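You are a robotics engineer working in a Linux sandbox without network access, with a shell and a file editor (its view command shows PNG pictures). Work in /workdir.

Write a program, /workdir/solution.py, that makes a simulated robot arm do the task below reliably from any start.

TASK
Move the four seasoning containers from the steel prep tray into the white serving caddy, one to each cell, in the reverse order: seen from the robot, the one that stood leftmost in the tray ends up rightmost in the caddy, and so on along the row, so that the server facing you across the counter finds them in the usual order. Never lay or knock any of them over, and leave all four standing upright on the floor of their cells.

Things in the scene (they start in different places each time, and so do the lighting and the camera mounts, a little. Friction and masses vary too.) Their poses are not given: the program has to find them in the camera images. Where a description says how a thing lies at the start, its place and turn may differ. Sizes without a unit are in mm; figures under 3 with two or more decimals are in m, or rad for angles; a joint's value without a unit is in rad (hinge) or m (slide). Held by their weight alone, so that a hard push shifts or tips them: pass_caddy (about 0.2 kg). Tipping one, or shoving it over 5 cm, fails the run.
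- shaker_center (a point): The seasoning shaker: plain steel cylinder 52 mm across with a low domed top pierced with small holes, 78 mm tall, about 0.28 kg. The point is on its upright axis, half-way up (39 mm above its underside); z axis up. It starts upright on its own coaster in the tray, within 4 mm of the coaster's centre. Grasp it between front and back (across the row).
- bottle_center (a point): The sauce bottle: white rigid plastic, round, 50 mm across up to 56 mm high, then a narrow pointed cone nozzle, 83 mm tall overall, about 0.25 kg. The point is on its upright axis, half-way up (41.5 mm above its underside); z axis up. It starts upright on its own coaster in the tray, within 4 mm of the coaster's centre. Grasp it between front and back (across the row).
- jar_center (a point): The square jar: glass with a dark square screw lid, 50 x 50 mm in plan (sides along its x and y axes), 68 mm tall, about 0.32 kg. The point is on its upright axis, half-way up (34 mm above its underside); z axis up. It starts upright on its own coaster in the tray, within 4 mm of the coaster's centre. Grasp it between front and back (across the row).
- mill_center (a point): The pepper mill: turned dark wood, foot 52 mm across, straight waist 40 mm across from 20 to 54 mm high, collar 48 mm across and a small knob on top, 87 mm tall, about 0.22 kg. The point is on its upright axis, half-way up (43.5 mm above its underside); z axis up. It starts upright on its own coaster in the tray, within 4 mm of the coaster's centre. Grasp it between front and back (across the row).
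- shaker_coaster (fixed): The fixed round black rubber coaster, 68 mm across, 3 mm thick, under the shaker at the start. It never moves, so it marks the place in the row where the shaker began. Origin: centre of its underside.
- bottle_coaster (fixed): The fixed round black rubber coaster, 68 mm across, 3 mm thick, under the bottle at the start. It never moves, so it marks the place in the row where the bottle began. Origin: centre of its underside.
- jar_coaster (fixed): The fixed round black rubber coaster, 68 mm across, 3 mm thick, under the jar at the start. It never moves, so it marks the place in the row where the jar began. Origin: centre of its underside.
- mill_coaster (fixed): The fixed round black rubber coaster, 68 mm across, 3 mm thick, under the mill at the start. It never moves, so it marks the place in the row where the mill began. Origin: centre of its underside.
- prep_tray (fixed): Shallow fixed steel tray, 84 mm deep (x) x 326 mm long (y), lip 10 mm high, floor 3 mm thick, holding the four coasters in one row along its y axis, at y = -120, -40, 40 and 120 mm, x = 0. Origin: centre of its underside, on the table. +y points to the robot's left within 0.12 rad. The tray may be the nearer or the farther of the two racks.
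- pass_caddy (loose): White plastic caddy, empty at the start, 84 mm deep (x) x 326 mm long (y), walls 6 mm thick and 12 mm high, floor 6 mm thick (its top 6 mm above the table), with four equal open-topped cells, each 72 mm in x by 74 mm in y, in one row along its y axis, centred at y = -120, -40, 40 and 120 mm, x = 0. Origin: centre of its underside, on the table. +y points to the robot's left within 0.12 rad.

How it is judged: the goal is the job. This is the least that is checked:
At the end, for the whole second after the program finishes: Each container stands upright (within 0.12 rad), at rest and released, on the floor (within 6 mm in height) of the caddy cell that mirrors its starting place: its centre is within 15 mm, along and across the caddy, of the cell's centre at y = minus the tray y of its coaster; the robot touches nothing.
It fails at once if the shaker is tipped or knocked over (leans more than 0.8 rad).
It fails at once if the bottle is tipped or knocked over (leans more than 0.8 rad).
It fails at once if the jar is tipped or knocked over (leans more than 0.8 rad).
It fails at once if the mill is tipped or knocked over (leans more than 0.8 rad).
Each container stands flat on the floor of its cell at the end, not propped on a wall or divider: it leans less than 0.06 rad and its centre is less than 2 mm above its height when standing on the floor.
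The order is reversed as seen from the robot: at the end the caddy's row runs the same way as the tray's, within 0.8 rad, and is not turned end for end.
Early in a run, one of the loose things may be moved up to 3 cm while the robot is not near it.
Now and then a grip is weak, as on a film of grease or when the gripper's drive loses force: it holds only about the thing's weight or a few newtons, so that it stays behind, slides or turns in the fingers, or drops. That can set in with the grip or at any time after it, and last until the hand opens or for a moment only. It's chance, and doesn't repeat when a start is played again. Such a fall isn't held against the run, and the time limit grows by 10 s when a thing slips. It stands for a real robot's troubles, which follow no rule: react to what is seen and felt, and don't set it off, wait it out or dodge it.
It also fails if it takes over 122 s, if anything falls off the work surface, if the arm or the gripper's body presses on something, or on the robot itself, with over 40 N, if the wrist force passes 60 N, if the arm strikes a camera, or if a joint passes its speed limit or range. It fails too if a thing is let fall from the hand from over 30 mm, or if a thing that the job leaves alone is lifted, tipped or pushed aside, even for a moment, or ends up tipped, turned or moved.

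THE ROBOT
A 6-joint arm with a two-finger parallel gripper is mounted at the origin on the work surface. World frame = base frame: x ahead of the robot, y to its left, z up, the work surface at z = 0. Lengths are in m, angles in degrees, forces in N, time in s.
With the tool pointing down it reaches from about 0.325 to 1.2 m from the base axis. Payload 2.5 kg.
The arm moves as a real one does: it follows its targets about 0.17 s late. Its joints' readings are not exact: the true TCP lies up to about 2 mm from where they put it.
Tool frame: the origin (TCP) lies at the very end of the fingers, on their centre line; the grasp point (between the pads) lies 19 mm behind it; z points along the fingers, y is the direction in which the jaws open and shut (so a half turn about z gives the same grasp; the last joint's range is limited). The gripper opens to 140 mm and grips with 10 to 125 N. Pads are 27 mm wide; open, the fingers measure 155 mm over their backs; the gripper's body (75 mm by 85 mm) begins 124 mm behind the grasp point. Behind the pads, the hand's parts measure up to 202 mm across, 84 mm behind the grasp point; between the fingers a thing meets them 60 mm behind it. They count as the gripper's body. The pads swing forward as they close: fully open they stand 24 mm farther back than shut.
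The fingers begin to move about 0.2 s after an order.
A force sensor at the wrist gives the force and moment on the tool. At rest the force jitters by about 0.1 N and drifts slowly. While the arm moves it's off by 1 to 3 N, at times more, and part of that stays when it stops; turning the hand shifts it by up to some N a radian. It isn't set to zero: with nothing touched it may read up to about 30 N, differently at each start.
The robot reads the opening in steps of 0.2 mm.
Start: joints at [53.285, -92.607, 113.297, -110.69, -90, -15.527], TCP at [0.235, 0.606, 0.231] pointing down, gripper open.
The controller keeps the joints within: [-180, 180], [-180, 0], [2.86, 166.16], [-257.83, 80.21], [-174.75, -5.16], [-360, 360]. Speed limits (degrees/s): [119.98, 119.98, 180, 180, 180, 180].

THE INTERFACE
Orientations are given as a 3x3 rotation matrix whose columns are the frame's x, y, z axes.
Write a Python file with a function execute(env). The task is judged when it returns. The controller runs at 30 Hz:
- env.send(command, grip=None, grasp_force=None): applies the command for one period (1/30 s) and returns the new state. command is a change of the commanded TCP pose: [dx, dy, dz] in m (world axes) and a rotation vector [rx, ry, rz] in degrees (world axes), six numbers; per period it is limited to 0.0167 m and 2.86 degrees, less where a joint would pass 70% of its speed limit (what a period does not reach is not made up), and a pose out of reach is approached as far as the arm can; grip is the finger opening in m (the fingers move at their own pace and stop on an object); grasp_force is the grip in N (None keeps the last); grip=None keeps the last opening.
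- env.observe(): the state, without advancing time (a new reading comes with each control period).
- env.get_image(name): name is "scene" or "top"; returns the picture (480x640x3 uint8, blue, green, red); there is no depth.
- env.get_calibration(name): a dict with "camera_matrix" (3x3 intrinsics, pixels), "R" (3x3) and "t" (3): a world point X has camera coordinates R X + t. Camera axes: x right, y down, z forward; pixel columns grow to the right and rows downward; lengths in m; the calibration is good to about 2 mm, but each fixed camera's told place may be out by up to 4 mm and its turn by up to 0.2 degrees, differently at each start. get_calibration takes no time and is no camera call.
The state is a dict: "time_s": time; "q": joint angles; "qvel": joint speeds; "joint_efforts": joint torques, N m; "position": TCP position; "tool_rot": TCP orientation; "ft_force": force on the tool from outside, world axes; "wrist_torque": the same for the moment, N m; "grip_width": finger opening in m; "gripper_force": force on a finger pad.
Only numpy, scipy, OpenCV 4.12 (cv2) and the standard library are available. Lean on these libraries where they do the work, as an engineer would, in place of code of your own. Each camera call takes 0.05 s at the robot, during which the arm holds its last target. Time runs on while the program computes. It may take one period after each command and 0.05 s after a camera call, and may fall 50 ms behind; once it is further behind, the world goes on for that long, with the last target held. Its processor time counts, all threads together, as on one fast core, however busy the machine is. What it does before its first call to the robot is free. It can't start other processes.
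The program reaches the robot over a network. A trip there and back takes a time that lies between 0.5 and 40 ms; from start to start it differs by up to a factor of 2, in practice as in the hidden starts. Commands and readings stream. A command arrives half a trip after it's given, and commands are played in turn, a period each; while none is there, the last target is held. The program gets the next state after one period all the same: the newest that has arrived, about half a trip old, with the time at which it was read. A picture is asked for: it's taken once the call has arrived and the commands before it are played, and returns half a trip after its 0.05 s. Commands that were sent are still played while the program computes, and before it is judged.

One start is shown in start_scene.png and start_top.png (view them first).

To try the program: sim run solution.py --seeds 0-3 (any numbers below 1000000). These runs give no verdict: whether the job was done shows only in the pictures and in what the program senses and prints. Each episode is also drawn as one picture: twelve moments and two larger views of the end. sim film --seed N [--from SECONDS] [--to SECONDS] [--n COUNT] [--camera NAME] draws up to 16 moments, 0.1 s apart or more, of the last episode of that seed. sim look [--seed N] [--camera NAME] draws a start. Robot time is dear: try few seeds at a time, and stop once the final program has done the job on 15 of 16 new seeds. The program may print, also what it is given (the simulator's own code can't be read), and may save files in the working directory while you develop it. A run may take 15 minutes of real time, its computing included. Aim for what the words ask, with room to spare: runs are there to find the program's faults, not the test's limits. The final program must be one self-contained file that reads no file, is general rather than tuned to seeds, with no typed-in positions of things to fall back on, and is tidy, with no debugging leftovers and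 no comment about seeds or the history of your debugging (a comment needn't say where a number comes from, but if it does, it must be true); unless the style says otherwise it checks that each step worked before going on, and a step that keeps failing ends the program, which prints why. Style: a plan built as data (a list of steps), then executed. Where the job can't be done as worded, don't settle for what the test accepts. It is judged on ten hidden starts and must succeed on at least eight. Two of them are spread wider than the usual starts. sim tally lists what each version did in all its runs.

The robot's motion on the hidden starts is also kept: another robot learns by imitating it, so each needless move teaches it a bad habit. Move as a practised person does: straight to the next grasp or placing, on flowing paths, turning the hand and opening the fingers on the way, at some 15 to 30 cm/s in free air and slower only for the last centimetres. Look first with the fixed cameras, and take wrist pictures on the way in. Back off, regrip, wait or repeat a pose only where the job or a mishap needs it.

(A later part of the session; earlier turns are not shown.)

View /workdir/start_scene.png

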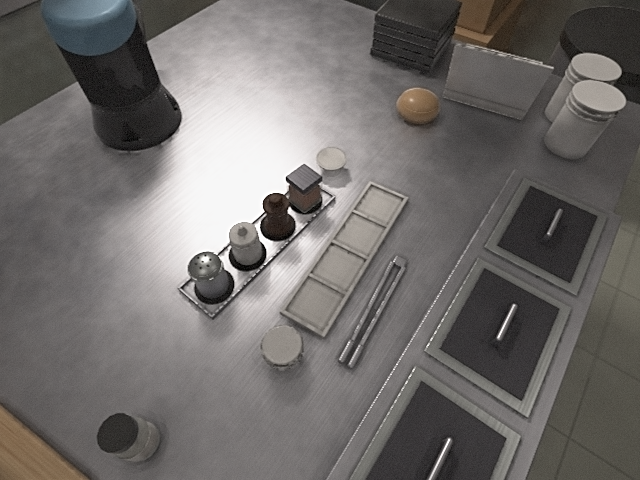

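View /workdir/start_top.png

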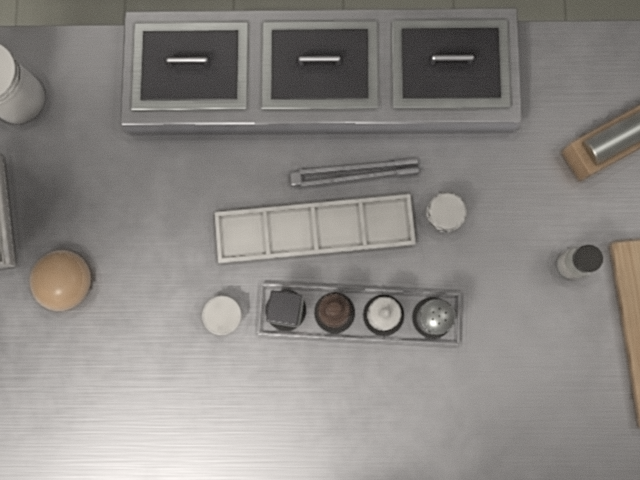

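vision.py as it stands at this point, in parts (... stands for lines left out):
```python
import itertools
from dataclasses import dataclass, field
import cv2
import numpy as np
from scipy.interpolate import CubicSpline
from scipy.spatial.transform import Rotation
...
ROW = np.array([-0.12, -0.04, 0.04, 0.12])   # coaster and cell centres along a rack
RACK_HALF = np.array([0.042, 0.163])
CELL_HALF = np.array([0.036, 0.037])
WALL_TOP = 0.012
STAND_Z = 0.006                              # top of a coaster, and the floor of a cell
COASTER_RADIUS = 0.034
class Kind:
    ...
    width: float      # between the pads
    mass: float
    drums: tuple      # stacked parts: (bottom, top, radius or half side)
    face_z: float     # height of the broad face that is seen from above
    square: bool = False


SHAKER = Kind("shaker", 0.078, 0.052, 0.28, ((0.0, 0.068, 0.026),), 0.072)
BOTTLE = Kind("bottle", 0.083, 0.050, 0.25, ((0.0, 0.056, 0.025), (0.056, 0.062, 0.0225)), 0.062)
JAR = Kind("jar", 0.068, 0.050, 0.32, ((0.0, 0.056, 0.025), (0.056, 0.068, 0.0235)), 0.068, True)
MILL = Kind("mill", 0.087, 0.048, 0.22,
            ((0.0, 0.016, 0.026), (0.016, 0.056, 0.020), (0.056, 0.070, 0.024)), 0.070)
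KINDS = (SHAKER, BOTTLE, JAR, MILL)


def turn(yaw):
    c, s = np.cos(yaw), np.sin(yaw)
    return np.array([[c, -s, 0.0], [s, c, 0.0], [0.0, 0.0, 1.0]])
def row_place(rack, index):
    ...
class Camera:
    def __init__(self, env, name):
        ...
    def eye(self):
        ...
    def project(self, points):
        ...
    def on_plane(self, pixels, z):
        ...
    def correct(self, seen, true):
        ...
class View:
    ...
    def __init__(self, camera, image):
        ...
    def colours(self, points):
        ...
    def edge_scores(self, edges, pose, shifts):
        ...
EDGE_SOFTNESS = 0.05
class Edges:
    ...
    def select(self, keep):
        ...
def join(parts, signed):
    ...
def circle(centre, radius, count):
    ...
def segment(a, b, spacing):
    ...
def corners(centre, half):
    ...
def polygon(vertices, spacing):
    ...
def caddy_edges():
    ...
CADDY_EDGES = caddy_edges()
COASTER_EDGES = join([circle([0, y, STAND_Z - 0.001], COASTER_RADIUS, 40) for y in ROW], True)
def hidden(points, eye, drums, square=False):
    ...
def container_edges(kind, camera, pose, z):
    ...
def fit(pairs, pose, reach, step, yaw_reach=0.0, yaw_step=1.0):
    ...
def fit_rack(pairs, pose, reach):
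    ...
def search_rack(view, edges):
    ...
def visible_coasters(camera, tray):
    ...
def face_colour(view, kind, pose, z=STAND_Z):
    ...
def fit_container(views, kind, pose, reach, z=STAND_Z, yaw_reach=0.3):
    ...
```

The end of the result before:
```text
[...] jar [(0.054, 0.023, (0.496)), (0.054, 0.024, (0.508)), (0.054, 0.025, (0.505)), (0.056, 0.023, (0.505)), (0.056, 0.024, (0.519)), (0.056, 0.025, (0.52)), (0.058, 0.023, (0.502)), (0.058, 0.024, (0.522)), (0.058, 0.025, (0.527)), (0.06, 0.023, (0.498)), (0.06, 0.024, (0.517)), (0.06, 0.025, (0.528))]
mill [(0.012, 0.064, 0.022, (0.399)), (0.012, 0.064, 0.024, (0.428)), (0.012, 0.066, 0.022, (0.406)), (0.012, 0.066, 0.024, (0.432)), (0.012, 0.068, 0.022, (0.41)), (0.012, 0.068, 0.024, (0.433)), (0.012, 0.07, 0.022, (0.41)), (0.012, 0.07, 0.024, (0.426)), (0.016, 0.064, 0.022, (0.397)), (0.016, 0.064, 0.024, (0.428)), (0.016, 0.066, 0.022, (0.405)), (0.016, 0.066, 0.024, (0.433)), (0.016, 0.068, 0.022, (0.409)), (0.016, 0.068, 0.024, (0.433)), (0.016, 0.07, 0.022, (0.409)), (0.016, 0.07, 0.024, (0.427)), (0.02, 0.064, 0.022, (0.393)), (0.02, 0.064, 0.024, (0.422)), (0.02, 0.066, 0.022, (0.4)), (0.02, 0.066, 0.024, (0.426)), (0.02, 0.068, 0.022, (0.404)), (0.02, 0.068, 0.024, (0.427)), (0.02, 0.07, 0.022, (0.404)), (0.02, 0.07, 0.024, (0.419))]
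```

```bash
cd /workdir; sed -i 's/((0.0, 0.068, 0.026),), 0.072/((0.0, 0.064, 0.026),), 0.072/; s/(0.056, 0.062, 0.0225)), 0.062/(0.056, 0.063, 0.0235)), 0.063/; s/((0.0, 0.056, 0.025), (0.056, 0.068, 0.0235))/((0.0, 0.058, 0.025), (0.058, 0.068, 0.0245))/; s/(0.056, 0.070, 0.024)), 0.070/(0.056, 0.067, 0.024)), 0.067/' vision.py
cat > motion.py <<'E'


# -------------------------------------------------------------------- motion

PERIOD = 1 / 30
ACCELERATION = 0.9


def rounded(waypoints, radius):
    """The polyline with its corners rounded, as points about 1 mm apart."""
    waypoints = np.array(waypoints, float)
    keep = np.r_[True, np.linalg.norm(np.diff(waypoints, axis=0), axis=1) > 1e-5]
    waypoints = waypoints[keep]
    legs = np.linalg.norm(np.diff(waypoints, axis=0), axis=1)
    room = legs / 2
    room[[0, -1]] = legs[[0, -1]]
    u = np.linspace(0, 1, 80)[:, None]
    points = [waypoints[:1]]
    for i, corner in enumerate(waypoints[1:-1]):
        a = corner + (waypoints[i] - corner) * min(radius, 0.98 * room[i]) / legs[i]
        b = corner + (waypoints[i + 2] - corner) * min(radius, 0.98 * room[i + 1]) / legs[i + 1]
        points.append((1 - u) ** 2 * a + 2 * u * (1 - u) * corner + u ** 2 * b)
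    points = np.vstack(points + [waypoints[-1:]])
    arc = np.r_[0, np.cumsum(np.linalg.norm(np.diff(points, axis=0), axis=1))]
    even = np.linspace(0, arc[-1], max(int(arc[-1] / 0.001), 8))
    return np.column_stack([np.interp(even, arc, column) for column in points.T])


def timed(path, speed, start_speed=0.0, end_speed=0.0):
    """One path index per period, within the speed and acceleration limits."""
    ds = np.linalg.norm(np.diff(path, axis=0), axis=1).mean()
    bend = np.linalg.norm(np.gradient(np.gradient(path, ds, axis=0), ds, axis=0), axis=1)
    v = np.minimum(speed, np.sqrt(ACCELERATION / (bend + 1e-6)))
    v[0], v[-1] = start_speed, end_speed
    budget = 2 * ACCELERATION * ds * np.arange(len(v))
    v2 = np.minimum.accumulate(v ** 2 - budget) + budget
    v2 = np.minimum.accumulate((v2 + budget)[::-1])[::-1] - budget
    v = np.sqrt(np.maximum(v2, 0.0))
    t = np.r_[0, np.cumsum(2 * ds / (v[1:] + v[:-1]))]
    return np.interp(np.linspace(0, t[-1], int(np.ceil(t[-1] / PERIOD)) + 1)[1:], t, np.arange(len(t)))
E
cat > rec.py <<'E'


class Rec:
    def __init__(s, env): s.env=env; s.log=[]; s.imgs=[]; s.cal={n:env.get_calibration(n) for n in('top','scene')}; s.cmd=np.zeros(6); s.tag=''
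    def send(s,c,grip=None,grasp_force=None):
        st=s.env.send(c,grip=grip,grasp_force=grasp_force); s.cmd=s.cmd+np.array(c); s.log.append(dict(st,cmd=s.cmd,grip=grip,tag=s.tag)); return st
    def observe(s): return s.env.observe()
    def get_calibration(s,n): return s.env.get_calibration(n)
    def get_image(s,n):
        im=s.env.get_image(n); s.imgs.append((s.env.observe(),n,im)); return im
    def save(s):
        import pickle,time
        f='/workdir/logs/%d_%d.pkl'%(int(abs(s.cal['top']['t'][0])*1e7),int(time.time())%100000)
        pickle.dump(dict(log=s.log,imgs=s.imgs,cal=s.cal),open(f,'wb')); print('LOG',f)
E
cat > exp_main.py <<'E'

def execute(env):
    env=Rec(env)
    try: run(env)
    finally: env.save()
def run(env):
    T,S=[View(Camera(env,n),env.get_image(n)) for n in('top','scene')]
    c=search_rack(T,CADDY_EDGES); t=search_rack(T,COASTER_EDGES)
    c,cs=fit_rack([(T,CADDY_EDGES)],c,.004); t,ts=fit_rack([(T,visible_coasters(T.camera,t))],t,.004)
    c2,cs2=fit_rack([(S,CADDY_EDGES)],c,.014)
    d=np.r_[(c2-c)[:2]/2,0]
    T.camera.correct(t,t+d);S.camera.correct(t+2*d,t+d); t=t+d;c=c+d
    col=np.array([face_colour(T,JAR,row_place(t,k)) for k in range(4)])
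    m=np.argmax(col[:,2]/col[:,0]); r=[k for k in np.argsort(col.sum(1)) if k!=m]
    kinds=dict(zip([r[1],r[2],r[0],m],KINDS))
    st=env.observe(); pos=st['position'].copy(); yaw=np.arctan2(st['tool_rot'][1,1],st['tool_rot'][0,1])
    def go(w,y1,sp,es=0,ss=0,grip=None):
        nonlocal pos,yaw
        P=rounded([pos]+w,.04); y0=yaw
        for k in timed(P,sp,ss,es):
            p=np.array([np.interp(k,np.arange(len(P)),q) for q in P.T]); u=min(1,k/len(P)/.7); y=y0+(y1-y0)*u*u*(3-2*u)
            env.send(np.r_[p-pos,0,0,np.degrees(y-yaw)],grip=grip); pos,yaw=p,y
    def wait(n,**k):
        for _ in range(n): env.send(np.zeros(6),**k)
    def look(): return [View(v.camera,env.get_image(v.camera.name)) for v in(T,S)]
    V=(T,S); G=.026
    for j in (3,2,1,0):
        k=kinds[j]; p,s=fit_container(V,k,np.r_[row_place(t,j),t[2]],.006); print(k.name,p,s)
        y=p[2] if k.square else t[2]
        env.tag='reach'; go(([np.r_[pos[:2],.125]] if pos[2]<.1 else [])+[np.r_[p[:2],.125]],y,.3,grip=.085)
        V=look(); p,s=fit_container(V,k,p,.006); print('  hover',p,s)
        go([np.r_[p[:2],G]],y,.15)
        env.tag='close'; wait(4); wait(1,grip=0,grasp_force=40); V=look(); wait(15)
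        c,s=fit_rack([(v,CADDY_EDGES) for v in V],c,.034); print('  caddy',c,s,env.observe()['grip_width'])
        q=row_place(c,3-j)
        env.tag='carry'; go([np.r_[pos[:2],.135],np.r_[q,.135],np.r_[q,G+.015]],c[2],.25,es=.025)
        env.tag='down'; go([np.r_[q,G-.002]],c[2],.025,ss=.025); wait(10)
        env.tag='open'; wait(1,grip=.085); V=look(); wait(15)
    go([np.r_[pos[:2],.15]],yaw,.2); wait(5); V=look()
    for j in range(4):
        p,s=fit_container(V,kinds[j],np.r_[row_place(c,3-j),c[2]],.012); print(kinds[j].name,(p[:2]-row_place(c,3-j))*1e3,s)
E
mkdir -p logs; cat vision.py motion.py rec.py exp_main.py > exp.py; sim run exp.py --seeds 2-5
```

```text
seed 2: ran (30.58 s, 0.12 s of it while the program computed)
  peaks (forces smoothed over 0.04 s; joint_speed as a share of its limit): {'wrist_N': 39.83, 'joint_speed': 0.32}
  printed:
    bottle [ 0.45142861  0.2024644  -0.004     ] 0.5881496071815491
      hover [ 0.45142861  0.2029644  -0.004     ] 0.571602463722229
      caddy [0.58404466 0.1234518  0.026     ] 0.5533081889152527 0.048319
    mill [ 0.44760861  0.11546504 -0.004     ] 0.36456406116485596
      hover [ 0.45060861  0.11346504 -0.004     ] 0.36117491126060486
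      caddy [0.58454466 0.1229518  0.037     ] 0.506328284740448 0.046258
    shaker [ 0.45078861  0.04496568 -0.004     ] 0.34045740962028503
      hover [ 0.45128861  0.04046568 -0.004     ] 0.39814817905426025
      caddy [0.58454466 0.1229518  0.037     ] 0.49302423000335693 0.050609
    jar [ 0.45346861 -0.03703368  0.096     ] 0.5192170143127441
      hover [ 0.45396861 -0.03803368  0.146     ] 0.3193320333957672
      caddy [0.58454466 0.1229518  0.037     ] 0.45219138264656067 0.049235
    jar [ 1.5 10.5] 0.2881397604942322
    shaker [0.  2.5] 0.2543085515499115
    mill [1. 8.] 0.4194221496582031
    bottle [ 2.5 -1. ] 0.3598282039165497
    LOG /workdir/logs/519680_16140.pkl
seed 3: ran (31.22 s, 0.12 s of it while the program computed)
  peaks (forces smoothed over 0.04 s; joint_speed as a share of its limit): {'wrist_N': 57.98, 'joint_speed': 0.31}
  printed:
    jar [0.66237735 0.13085555 0.101     ] 0.5192086100578308
      hover [0.66287735 0.13085555 0.126     ] 0.31865862011909485
      caddy [ 0.52134862  0.01599121 -0.083     ] 0.4167078137397766 0.049235
    bottle [0.66595712 0.05038259 0.026     ] 0.5374880433082581
      hover [0.66495712 0.05388259 0.026     ] 0.31432467699050903
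      caddy [ 0.52134862  0.01599121 -0.079     ] 0.3660426139831543 0.048319
    mill [ 0.66853688 -0.03059037  0.026     ] 0.32951104640960693
      hover [ 0.66653688 -0.02859037  0.026     ] 0.2401050329208374
      caddy [ 0.52184862  0.01649121 -0.075     ] 0.3407692611217499 0.046258
    shaker [ 0.66661665 -0.10506333  0.026     ] 0.44397246837615967
      hover [ 0.66711665 -0.10506333  0.026     ] 0.30316248536109924
      caddy [ 0.52134862  0.01599121 -0.079     ] 0.35901546478271484 0.050609
    shaker [ 0.5 -4. ] 0.42507344484329224
    mill [ 5.5 -2.5] 0.48702073097229004
    bottle [ 0.5 -4. ] 0.4194898009300232
    jar [ 2.  -0.5] 0.5164130330085754
    LOG /workdir/logs/284004_16139.pkl
seed 4: ran (32.39 s, 0.13 s of it while the program computed)
  peaks (forces smoothed over 0.04 s; joint_speed as a share of its limit): {'wrist_N': 43.19, 'joint_speed': 0.32}
  printed:
    shaker [ 0.48424546  0.0228486  -0.105     ] 0.4487959146499634
      hover [ 0.48474546  0.0223486  -0.105     ] 0.41982394456863403
      caddy [ 0.62872307  0.05713121 -0.079     ] 0.5170555114746094 0.050609
    bottle [ 0.47236089 -0.05571081 -0.105     ] 0.5204287767410278
      hover [ 0.47336089 -0.05571081 -0.105     ] 0.33245986700057983
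      caddy [ 0.62972307  0.05663121 -0.068     ] 0.5158869028091431 0.048319
    jar [ 0.46647632 -0.13527021 -0.055     ] 0.3314542770385742
      hover [ 0.46747632 -0.13527021 -0.055     ] 0.2999125123023987
      caddy [ 0.63072307  0.05663121 -0.068     ] 0.5281201601028442 0.049235
    mill [ 0.45959174 -0.21682962 -0.105     ] 0.4303892254829407
      hover [ 0.45909174 -0.21832962 -0.105     ] 0.1909269243478775
      caddy [ 0.63072307  0.05663121 -0.068     ] 0.48024889826774597 0.046258
    mill [0.5 2.5] 0.25838667154312134
    jar [-0.5  0. ] 0.35895830392837524
    bottle [-4.5  2. ] 0.3174585998058319
    shaker [-1.5  2. ] 0.4686080813407898
    LOG /workdir/logs/293093_16136.pkl
seed 5: ran (32.71 s, 0.14 s of it while the program computed)
  peaks (forces smoothed over 0.04 s; joint_speed as a share of its limit): {'wrist_N': 56.14, 'joint_speed': 0.32}
  printed:
    mill [ 0.54871516 -0.02612985  0.09      ] 0.4884055554866791
      hover [ 0.54921516 -0.02662985  0.09      ] 0.35195377469062805
      caddy [0.42018125 0.03382966 0.045     ] 0.25923818349838257 0.046258
    shaker [ 0.55340545 -0.10530607  0.09      ] 0.49070751667022705
      hover [ 0.55440545 -0.10630607  0.09      ] 0.34255802631378174
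      caddy [0.41918125 0.03382966 0.041     ] 0.28874102234840393 0.050609
    bottle [ 0.56509573 -0.18598229  0.09      ] 0.6164159774780273
      hover [ 0.56459573 -0.18498229  0.09      ] 0.3315638303756714
      caddy [0.42118125 0.03332966 0.049     ] 0.36921340227127075 0.048319
    jar [ 0.57278602 -0.26765851  0.14      ] 0.5997313857078552
      hover [ 0.57378602 -0.26765851  0.115     ] 0.3425443768501282
      caddy [0.42168125 0.03282966 0.049     ] 0.4569470286369324 0.049235
    jar [ 1.5 -1.5] 0.5202906131744385
    bottle [ 0.5 -2. ] 0.4363071024417877
    shaker [-2. -2.] 0.42730188369750977
    mill [ 1.  -0.5] 0.5763399600982666
    LOG /workdir/logs/338637_16134.pkl
seed 2 drawn, picture: /workdir/pics/film_32_2.png
seed 3 drawn, picture: /workdir/pics/film_32_3.png
seed 4 drawn, picture: /workdir/pics/film_32_4.png
seed 5 drawn, picture: /workdir/pics/film_32_5.png
4 run
```

View /workdir/pics/film_32_2.png

```bash
cd /workdir; cat > plot.py <<'E'
import pickle,sys,cv2,numpy as np
def plot(f,t0=0,t1=999,W=1900):
    L=[l for l in pickle.load(open(f,'rb'))['log'] if t0<=l['time_s']<=t1]
    t=np.array([l['time_s'] for l in L]); F=np.array([l['ft_force'] for l in L]); F-=F[0]; M=np.array([l['wrist_torque'] for l in L]); M-=M[0]
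    P=np.array([l['position'] for l in L])
    rows=[(F,-6,6),(M,-1,1),(P[:,2:]*1e3,0,160),(np.array([[l['grip_width']*1e3,l['gripper_force']] for l in L]),0,90)]
    out=[]
    for Y,a,b in rows:
        H=200 if Y is F else 100
        im=np.full((H,W,3),255,np.uint8); X=(t-t[0])/(t[-1]-t[0])*W
        for s in range(int(t[0])+1,int(t[-1])+1):
            x=int((s-t[0])/(t[-1]-t[0])*W); cv2.line(im,(x,0),(x,H),(225,)*3); cv2.putText(im,str(s),(x,10),0,.35,(0,0,0))
        for g in np.linspace(0,H,7): cv2.line(im,(0,int(g)),(W,int(g)),(225,)*3)
        for y,c in zip(Y.T,[(0,0,255),(0,160,0),(255,0,0)]): cv2.polylines(im,[np.c_[X,np.clip(H-(y-a)/(b-a)*H,0,H-1)].astype(np.int32)],False,c,1,cv2.LINE_AA)
        im[-1]=0; out.append(im)
    return np.vstack(out)
if __name__=='__main__': cv2.imwrite('p.png',np.vstack([plot(f) for f in sys.argv[1:]]))
E
python3 plot.py logs/519680* logs/284004* logs/293093* logs/338637*
python3 - <<'E'
import pickle,glob,numpy as np,cv2
np.set_printoptions(precision=2,suppress=True,linewidth=200)
D=pickle.load(open(glob.glob('logs/284004*')[0],'rb')); L=D['log']; p0=L[0]['position']; f0=L[0]['ft_force']
for l in L[:300]:
    if l['tag'] in('close','down','open'): print(l['tag'],round(l['time_s'],2),(l['position']-p0-l['cmd'][:3])*1e3,round(l['position'][2]*1e3,2),l['ft_force']-f0,round(l['grip_width']*1e3,1),round(l['gripper_force'],1))
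I=[i[2] for i in D['imgs']]
cv2.imwrite('z.png',np.vstack([np.hstack([I[k][60:400,60:540] for k in (2+6*r,3+6*r,4+6*r,5+6*r)]) for r in range(4)]+[np.hstack([I[k][60:400,60:540] for k in (6,7,12,13)])]))
E
```

View /workdir/p.png

View /workdir/z.png

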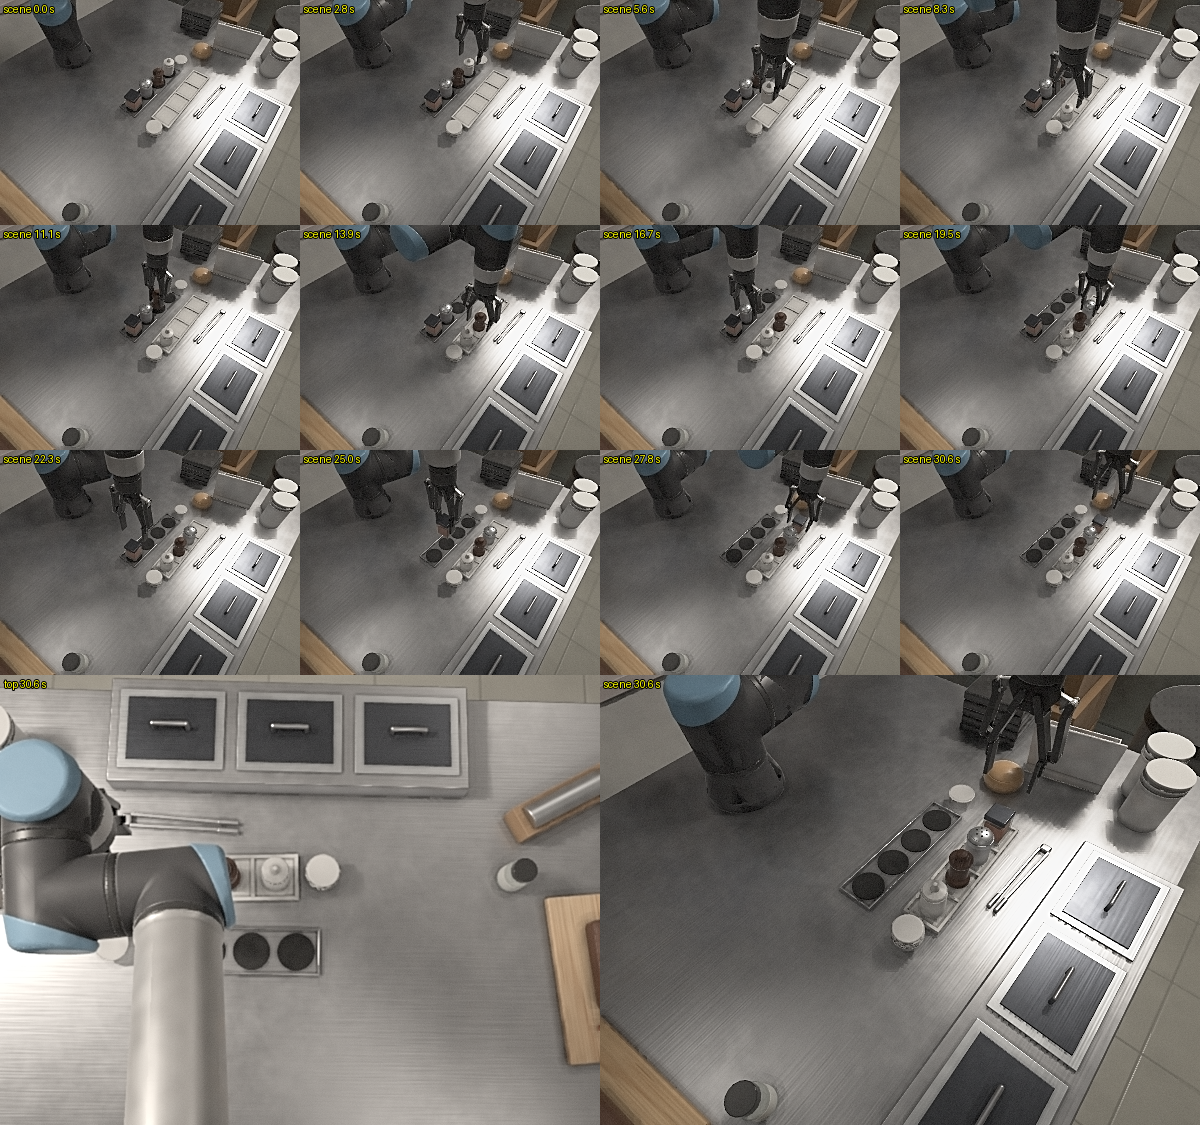

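```text
close 3.66 [-0.06 -0.02 10.35] 36.36 [ 0.14 -0.24 -1.07] 85.0 0.0
close 3.69 [-0.19  0.02  7.32] 33.32 [ 0.2   0.24 -0.98] 85.0 0.0
close 3.73 [-0.22 -0.01  5.02] 31.02 [ 0.05  0.26 -0.84] 85.0 0.0
close 3.76 [-0.23 -0.01  3.4 ] 29.41 [-0.11  0.17 -0.79] 85.0 0.0
close 3.79 [-0.22 -0.02  2.25] 28.25 [ 0.13  0.38 -0.73] 85.0 0.0
close 3.94 [-0.06 -0.    0.34] 26.34 [-0.24  0.23 -0.18] 85.0 0.0
close 3.98 [-0.01  0.01  0.22] 26.23 [-0.14 -0.05 -0.16] 84.0 0.0
close 4.01 [ 0.02 -0.02  0.16] 26.17 [-0.06 -0.03 -0.28] 77.2 0.0
close 4.04 [-0.01  0.03  0.09] 26.09 [-0.01 -0.01 -0.31] 68.9 0.0
close 4.08 [ 0.01 -0.03  0.06] 26.07 [-0.25  0.09 -0.33] 60.7 0.0
close 4.11 [ 0.03 -0.02  0.04] 26.04 [-0.15  0.08 -0.28] 52.2 0.0
close 4.14 [0.47 0.01 0.36] 26.37 [-0.11 -0.9  -2.3 ] 49.2 41.1
close 4.17 [0.36 0.   0.25] 26.26 [1.81 0.38 1.07] 49.2 41.4
close 4.21 [ 0.43 -0.02  0.3 ] 26.3 [1.36 0.35 1.71] 49.2 41.5
close 4.24 [0.37 0.   0.25] 26.25 [1.31 0.41 1.45] 49.2 41.5
close 4.28 [0.4  0.01 0.27] 26.28 [1.32 0.29 1.73] 49.2 41.5
close 4.31 [ 0.41 -0.04  0.26] 26.27 [1.23 0.24 1.67] 49.2 41.5
close 4.34 [ 0.4  -0.03  0.27] 26.27 [1.17 0.36 1.73] 49.2 41.5
close 4.38 [ 0.4  -0.02  0.29] 26.29 [1.21 0.25 1.78] 49.2 41.5
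close 4.41 [ 0.42 -0.02  0.28] 26.29 [1.16 0.39 1.68] 49.2 41.5
down 6.67 [-0.16  0.33 15.01] 55.18 [-0.05  0.96 -5.77] 49.2 41.0
down 6.71 [-0.29  0.3  11.75] 51.11 [-0.47  0.68 -5.97] 49.2 41.0
down 6.74 [-0.32  0.29  9.35] 47.88 [ 0.42  0.38 -5.31] 49.2 41.0
down 6.78 [-0.41  0.32  7.56] 45.26 [ 0.42  0.6  -5.1 ] 49.2 41.0
down 6.81 [-0.44  0.32  6.35] 43.24 [ 0.11  0.09 -4.97] 49.2 41.0
down 6.84 [-0.43  0.28  5.56] 41.62 [-0.18  0.12 -5.27] 49.2 41.0
down 6.88 [-0.37  0.28  5.05] 40.28 [-0.32 -0.05 -4.76] 49.2 41.0
down 6.91 [-0.36  0.23  4.66] 39.07 [ 0.25 -0.11 -4.39] 49.2 41.0
down 6.94 [-0.32  0.23  4.45] 38.04 [-0.09  0.15 -4.39] 49.2 41.0
down 6.97 [-0.31  0.19  4.28] 37.04 [ 0.06  0.23 -4.34] 49.2 41.0
down 7.01 [-0.3   0.18  4.16] 36.1 [ 0.38 -0.12 -4.29] 49.2 41.0
down 7.04 [-0.29  0.19  4.09] 35.2 [ 0.04 -0.46 -4.26] 49.2 41.0
down 7.08 [-0.29  0.19  4.04] 34.32 [ 0.08 -0.27 -4.04] 49.2 41.0
down 7.11 [-0.26  0.18  4.04] 33.5 [ 0.34  0.1  -4.29] 49.2 41.0
down 7.14 [-0.27  0.19  3.97] 32.61 [ 0.33  0.   -4.76] 49.2 41.0
down 7.17 [-0.27  0.16  3.96] 31.78 [-0.31 -0.19 -4.38] 49.2 41.0
down 7.21 [-0.26  0.17  3.99] 30.98 [ 0.02  0.16 -4.21] 49.2 41.0
down 7.24 [-0.26  0.16  3.98] 30.15 [ 0.34  0.03 -4.4 ] 49.2 41.0
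down 7.28 [-0.25  0.17  3.98] 29.33 [-0.12 -0.02 -4.35] 49.2 41.0
down 7.31 [-0.26  0.17  3.65] 28.48 [-0.21 -0.33 -4.39] 49.2 41.0
down 7.34 [-0.29  0.18  3.23] 27.64 [-0.18 -0.28 -4.02] 49.2 41.0
down 7.38 [-0.3   0.17  2.85] 26.86 [-0.2  -0.05 -4.18] 49.2 41.0
down 7.41 [-0.26  0.19  2.19] 26.19 [-10.42   4.6   26.48] 49.2 43.8
down 7.44 [ 0.35 -0.15  2.12] 26.12 [-4.37  2.97 22.7 ] 49.2 43.2
down 7.47 [ 0.85 -0.47  2.09] 26.09 [-4.85  3.98 29.52] 49.2 43.8
down 7.51 [ 1.18 -0.67  2.02] 26.02 [-5.34  4.16 33.33] 49.2 44.1
down 7.54 [ 1.46 -0.83  2.01] 26.02 [-5.65  4.35 35.87] 49.2 44.3
down 7.58 [ 1.62 -0.94  1.99] 25.99 [-5.96  4.56 37.27] 49.2 44.4
down 7.61 [ 1.76 -1.    2.  ] 26.0 [-6.17  4.63 38.38] 49.2 44.4
down 7.64 [ 1.83 -1.03  1.97] 25.98 [-6.32  4.62 38.99] 49.2 44.5
down 7.67 [ 1.92 -1.09  2.  ] 26.0 [-6.33  4.69 39.55] 49.2 44.5
down 7.71 [ 1.95 -1.11  1.99] 25.99 [-6.36  4.74 39.82] 49.2 44.5
open 7.74 [ 1.97 -1.11  1.97] 25.97 [-6.37  4.71 39.96] 49.2 44.5
open 7.89 [ 1.97 -1.12  1.96] 25.96 [-6.61  4.96 40.39] 49.2 44.6
open 7.92 [ 2.03 -1.14  2.  ] 26.0 [ 3.38 -1.54  9.3 ] 50.2 13.3
open 7.96 [ 1.25 -0.7   1.24] 25.25 [-0.65  0.33 -0.18] 57.2 0.0
open 7.99 [ 0.54 -0.28  0.58] 24.58 [-0.82  0.2  -0.54] 65.5 0.0
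open 8.03 [ 0.25 -0.1   0.28] 24.29 [-0.49  0.14 -0.06] 73.7 0.0
open 8.06 [ 0.08 -0.03  0.11] 24.11 [-0.06 -0.03 -0.07] 82.0 0.0
open 8.09 [ 0.08 -0.02  0.06] 24.07 [-0.05 -0.04 -0.13] 84.7 0.0
open 8.12 [ 0.07 -0.01  0.05] 24.05 [ 0.   -0.16 -0.18] 85.0 0.0
open 8.16 [0.05 0.01 0.02] 24.02 [-0.12 -0.07 -0.32] 85.0 0.0
open 8.19 [-0.01  0.01 -0.01] 23.99 [-0.09 -0.2  -0.23] 85.0 0.0
open 8.22 [ 0.03  0.01 -0.01] 24.0 [-0.13 -0.07 -0.24] 85.0 0.0
open 8.26 [ 0.04 -0.01  0.01] 24.01 [-0.27  0.02 -0.11] 85.0 0.0
open 8.29 [ 0.03 -0.01 -0.  ] 24.0 [-0.1  -0.05 -0.24] 85.0 0.0
open 8.32 [ 0.05 -0.01  0.02] 24.02 [-0.17 -0.06 -0.3 ] 85.0 0.0
open 8.36 [ 0.03 -0.01 -0.  ] 24.0 [-0.14 -0.07 -0.24] 85.0 0.0
```

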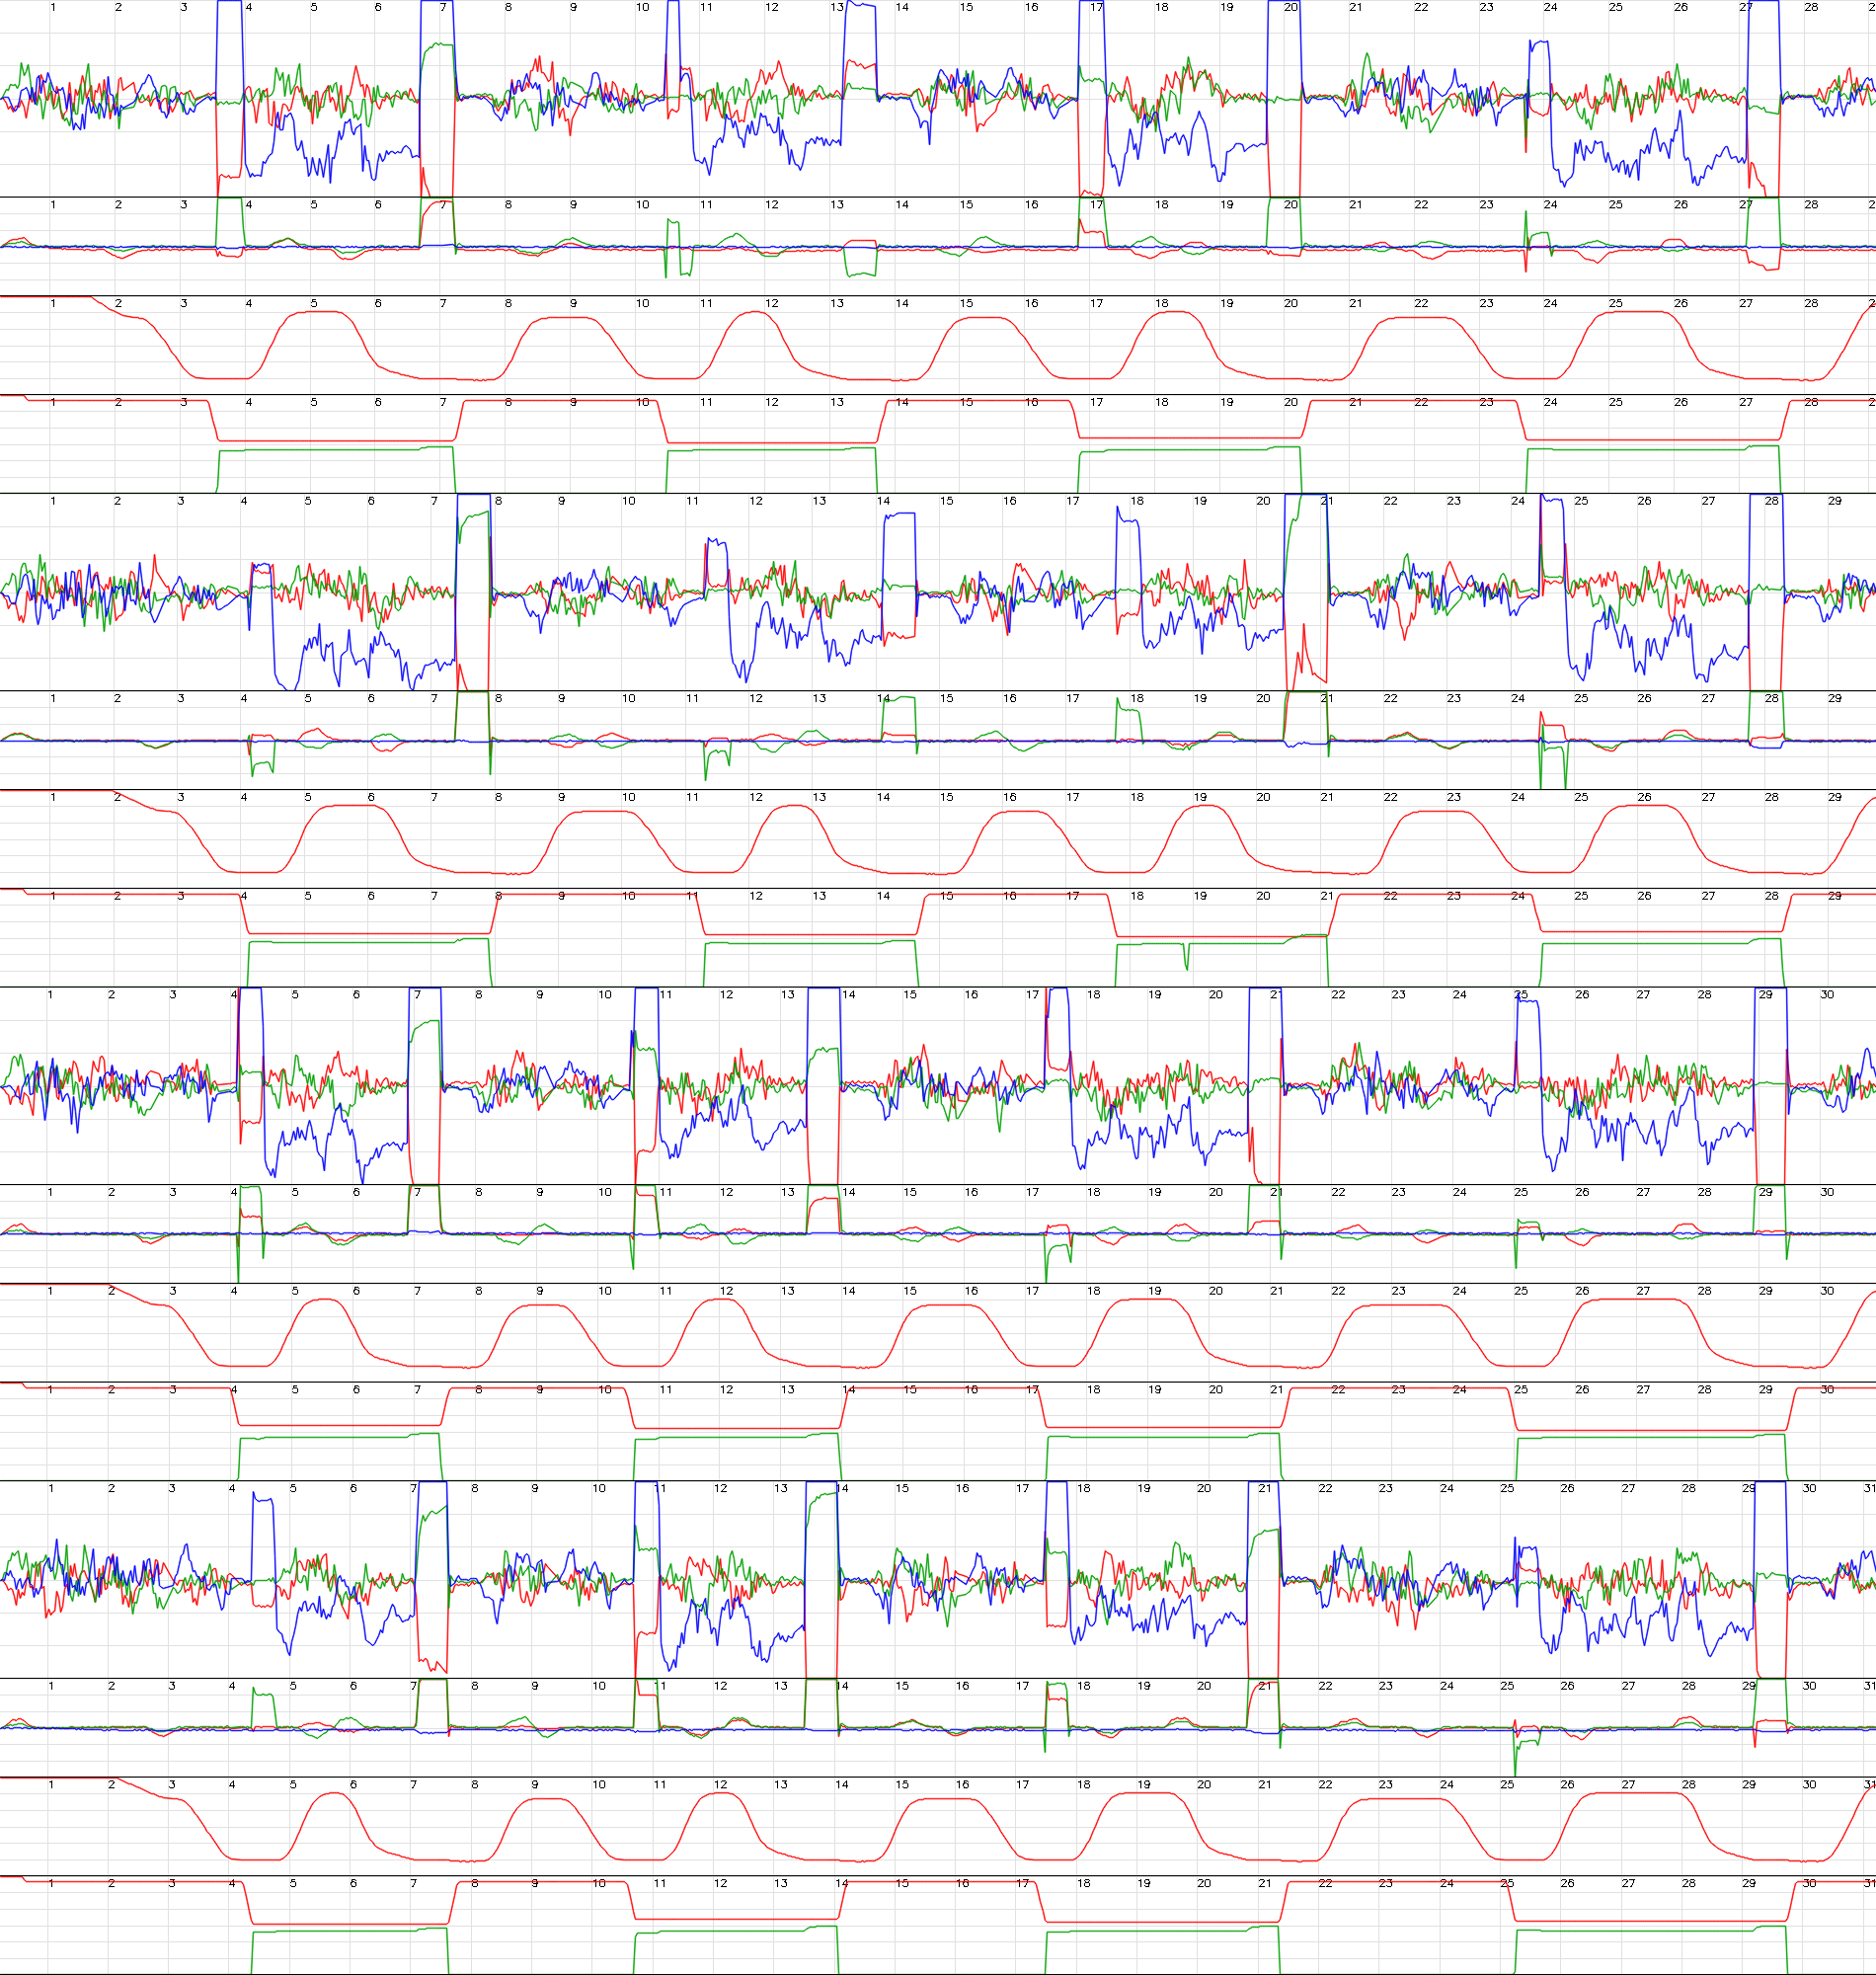

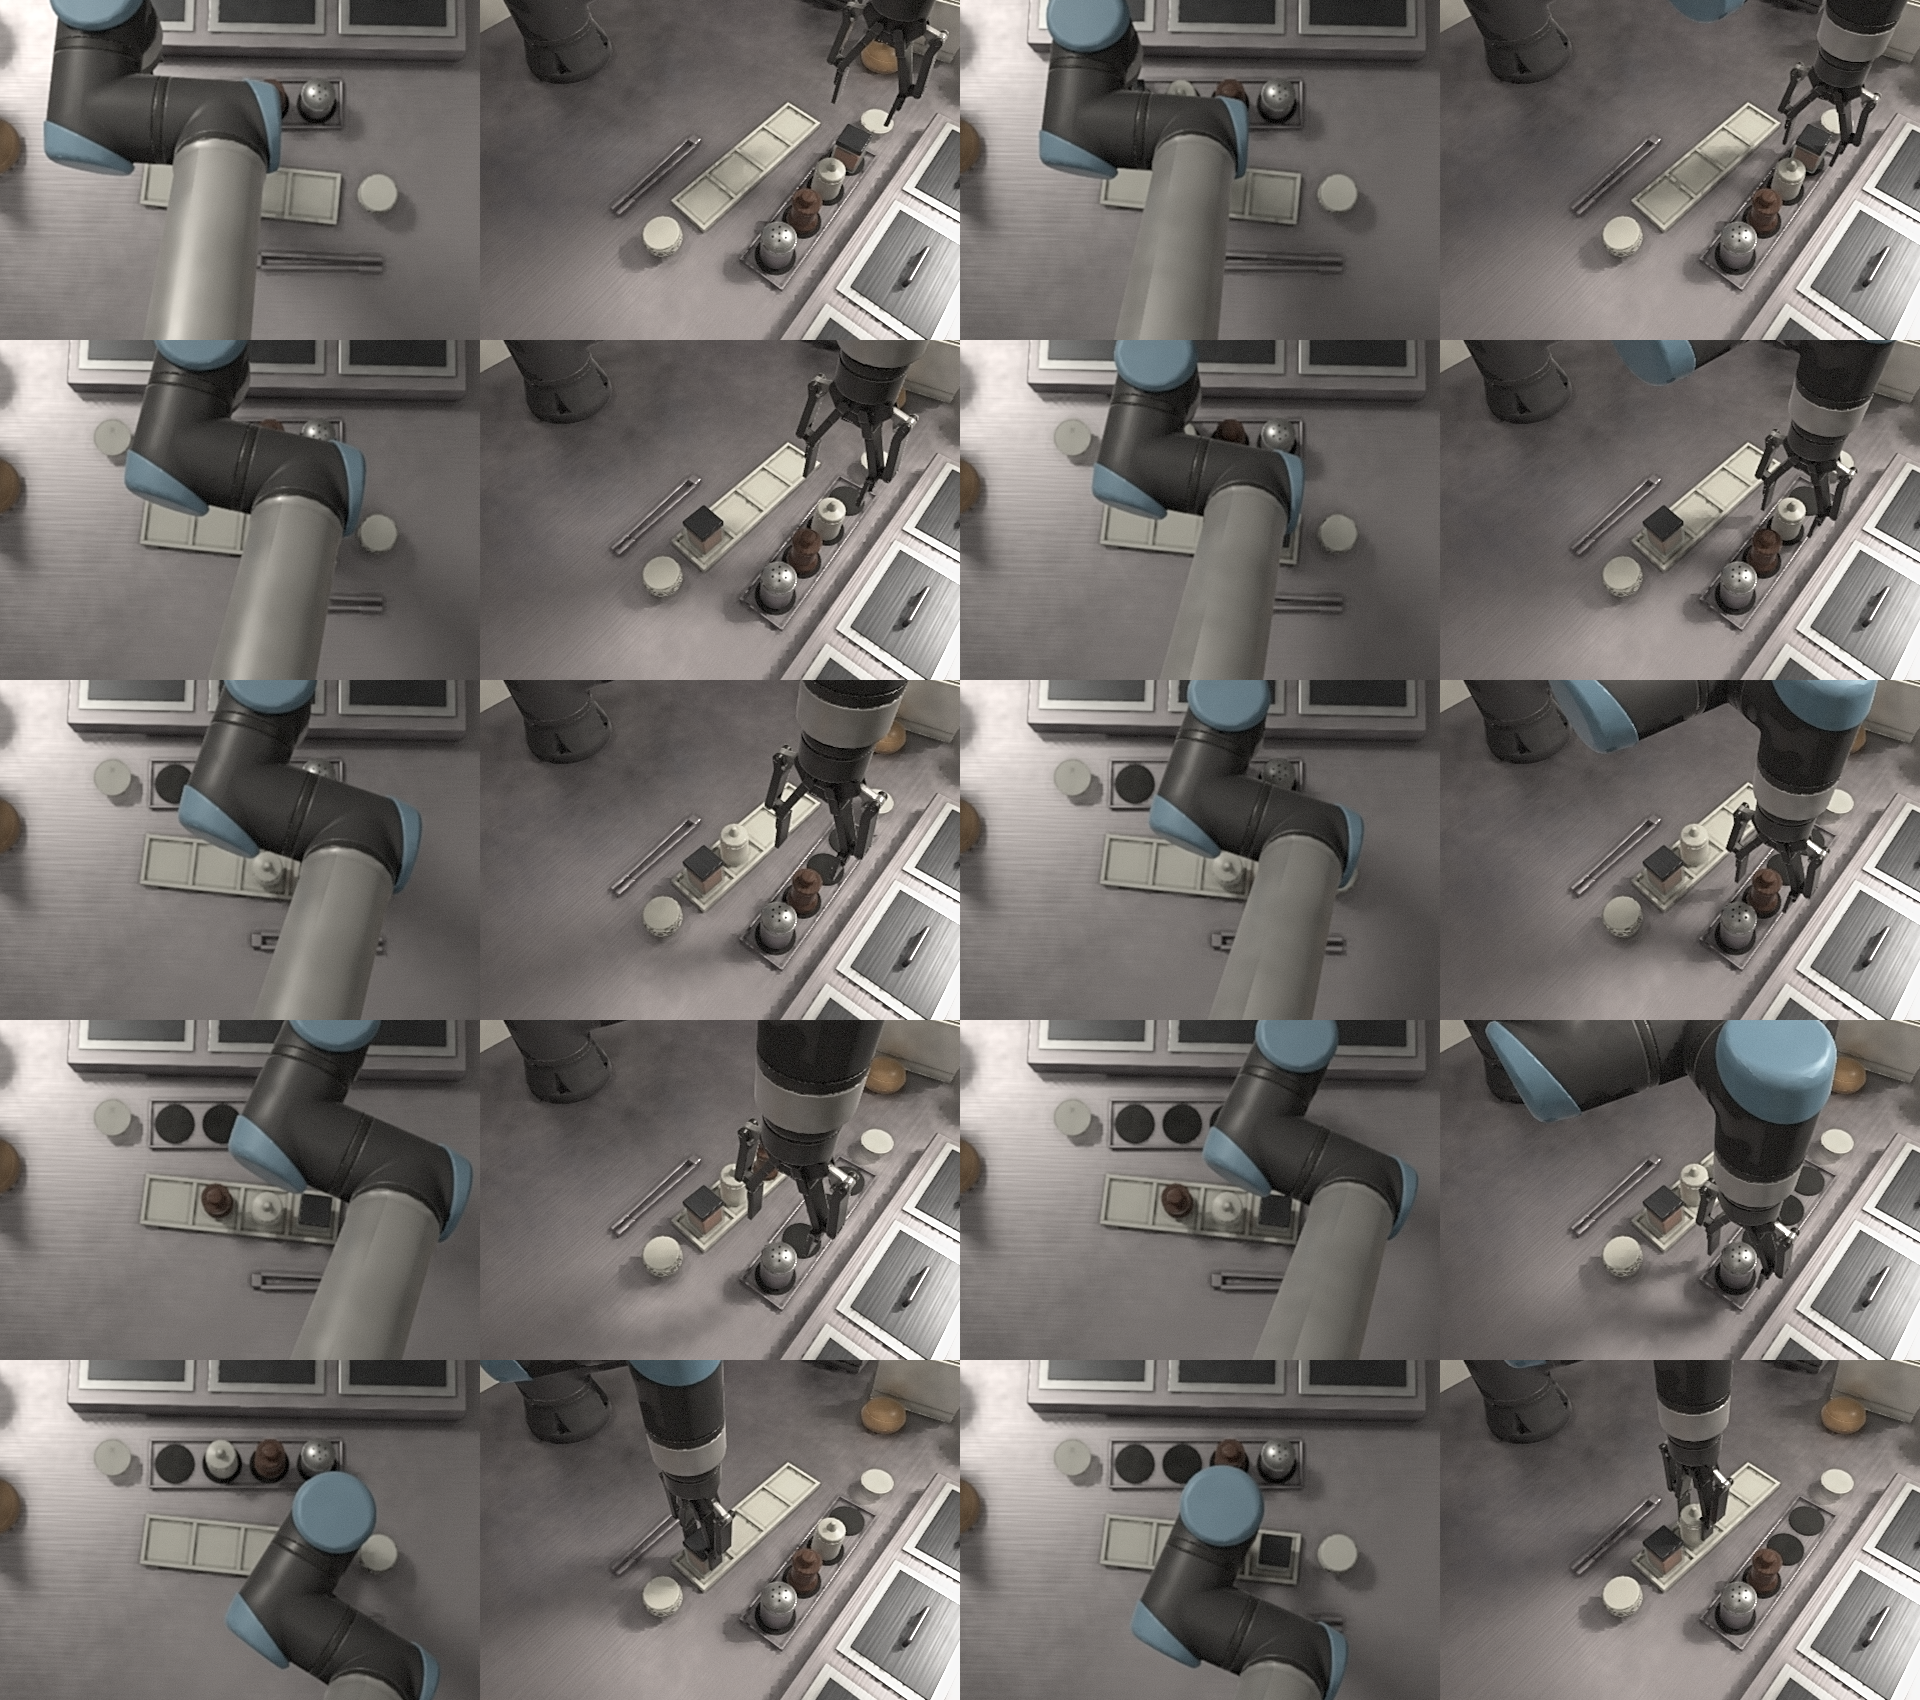

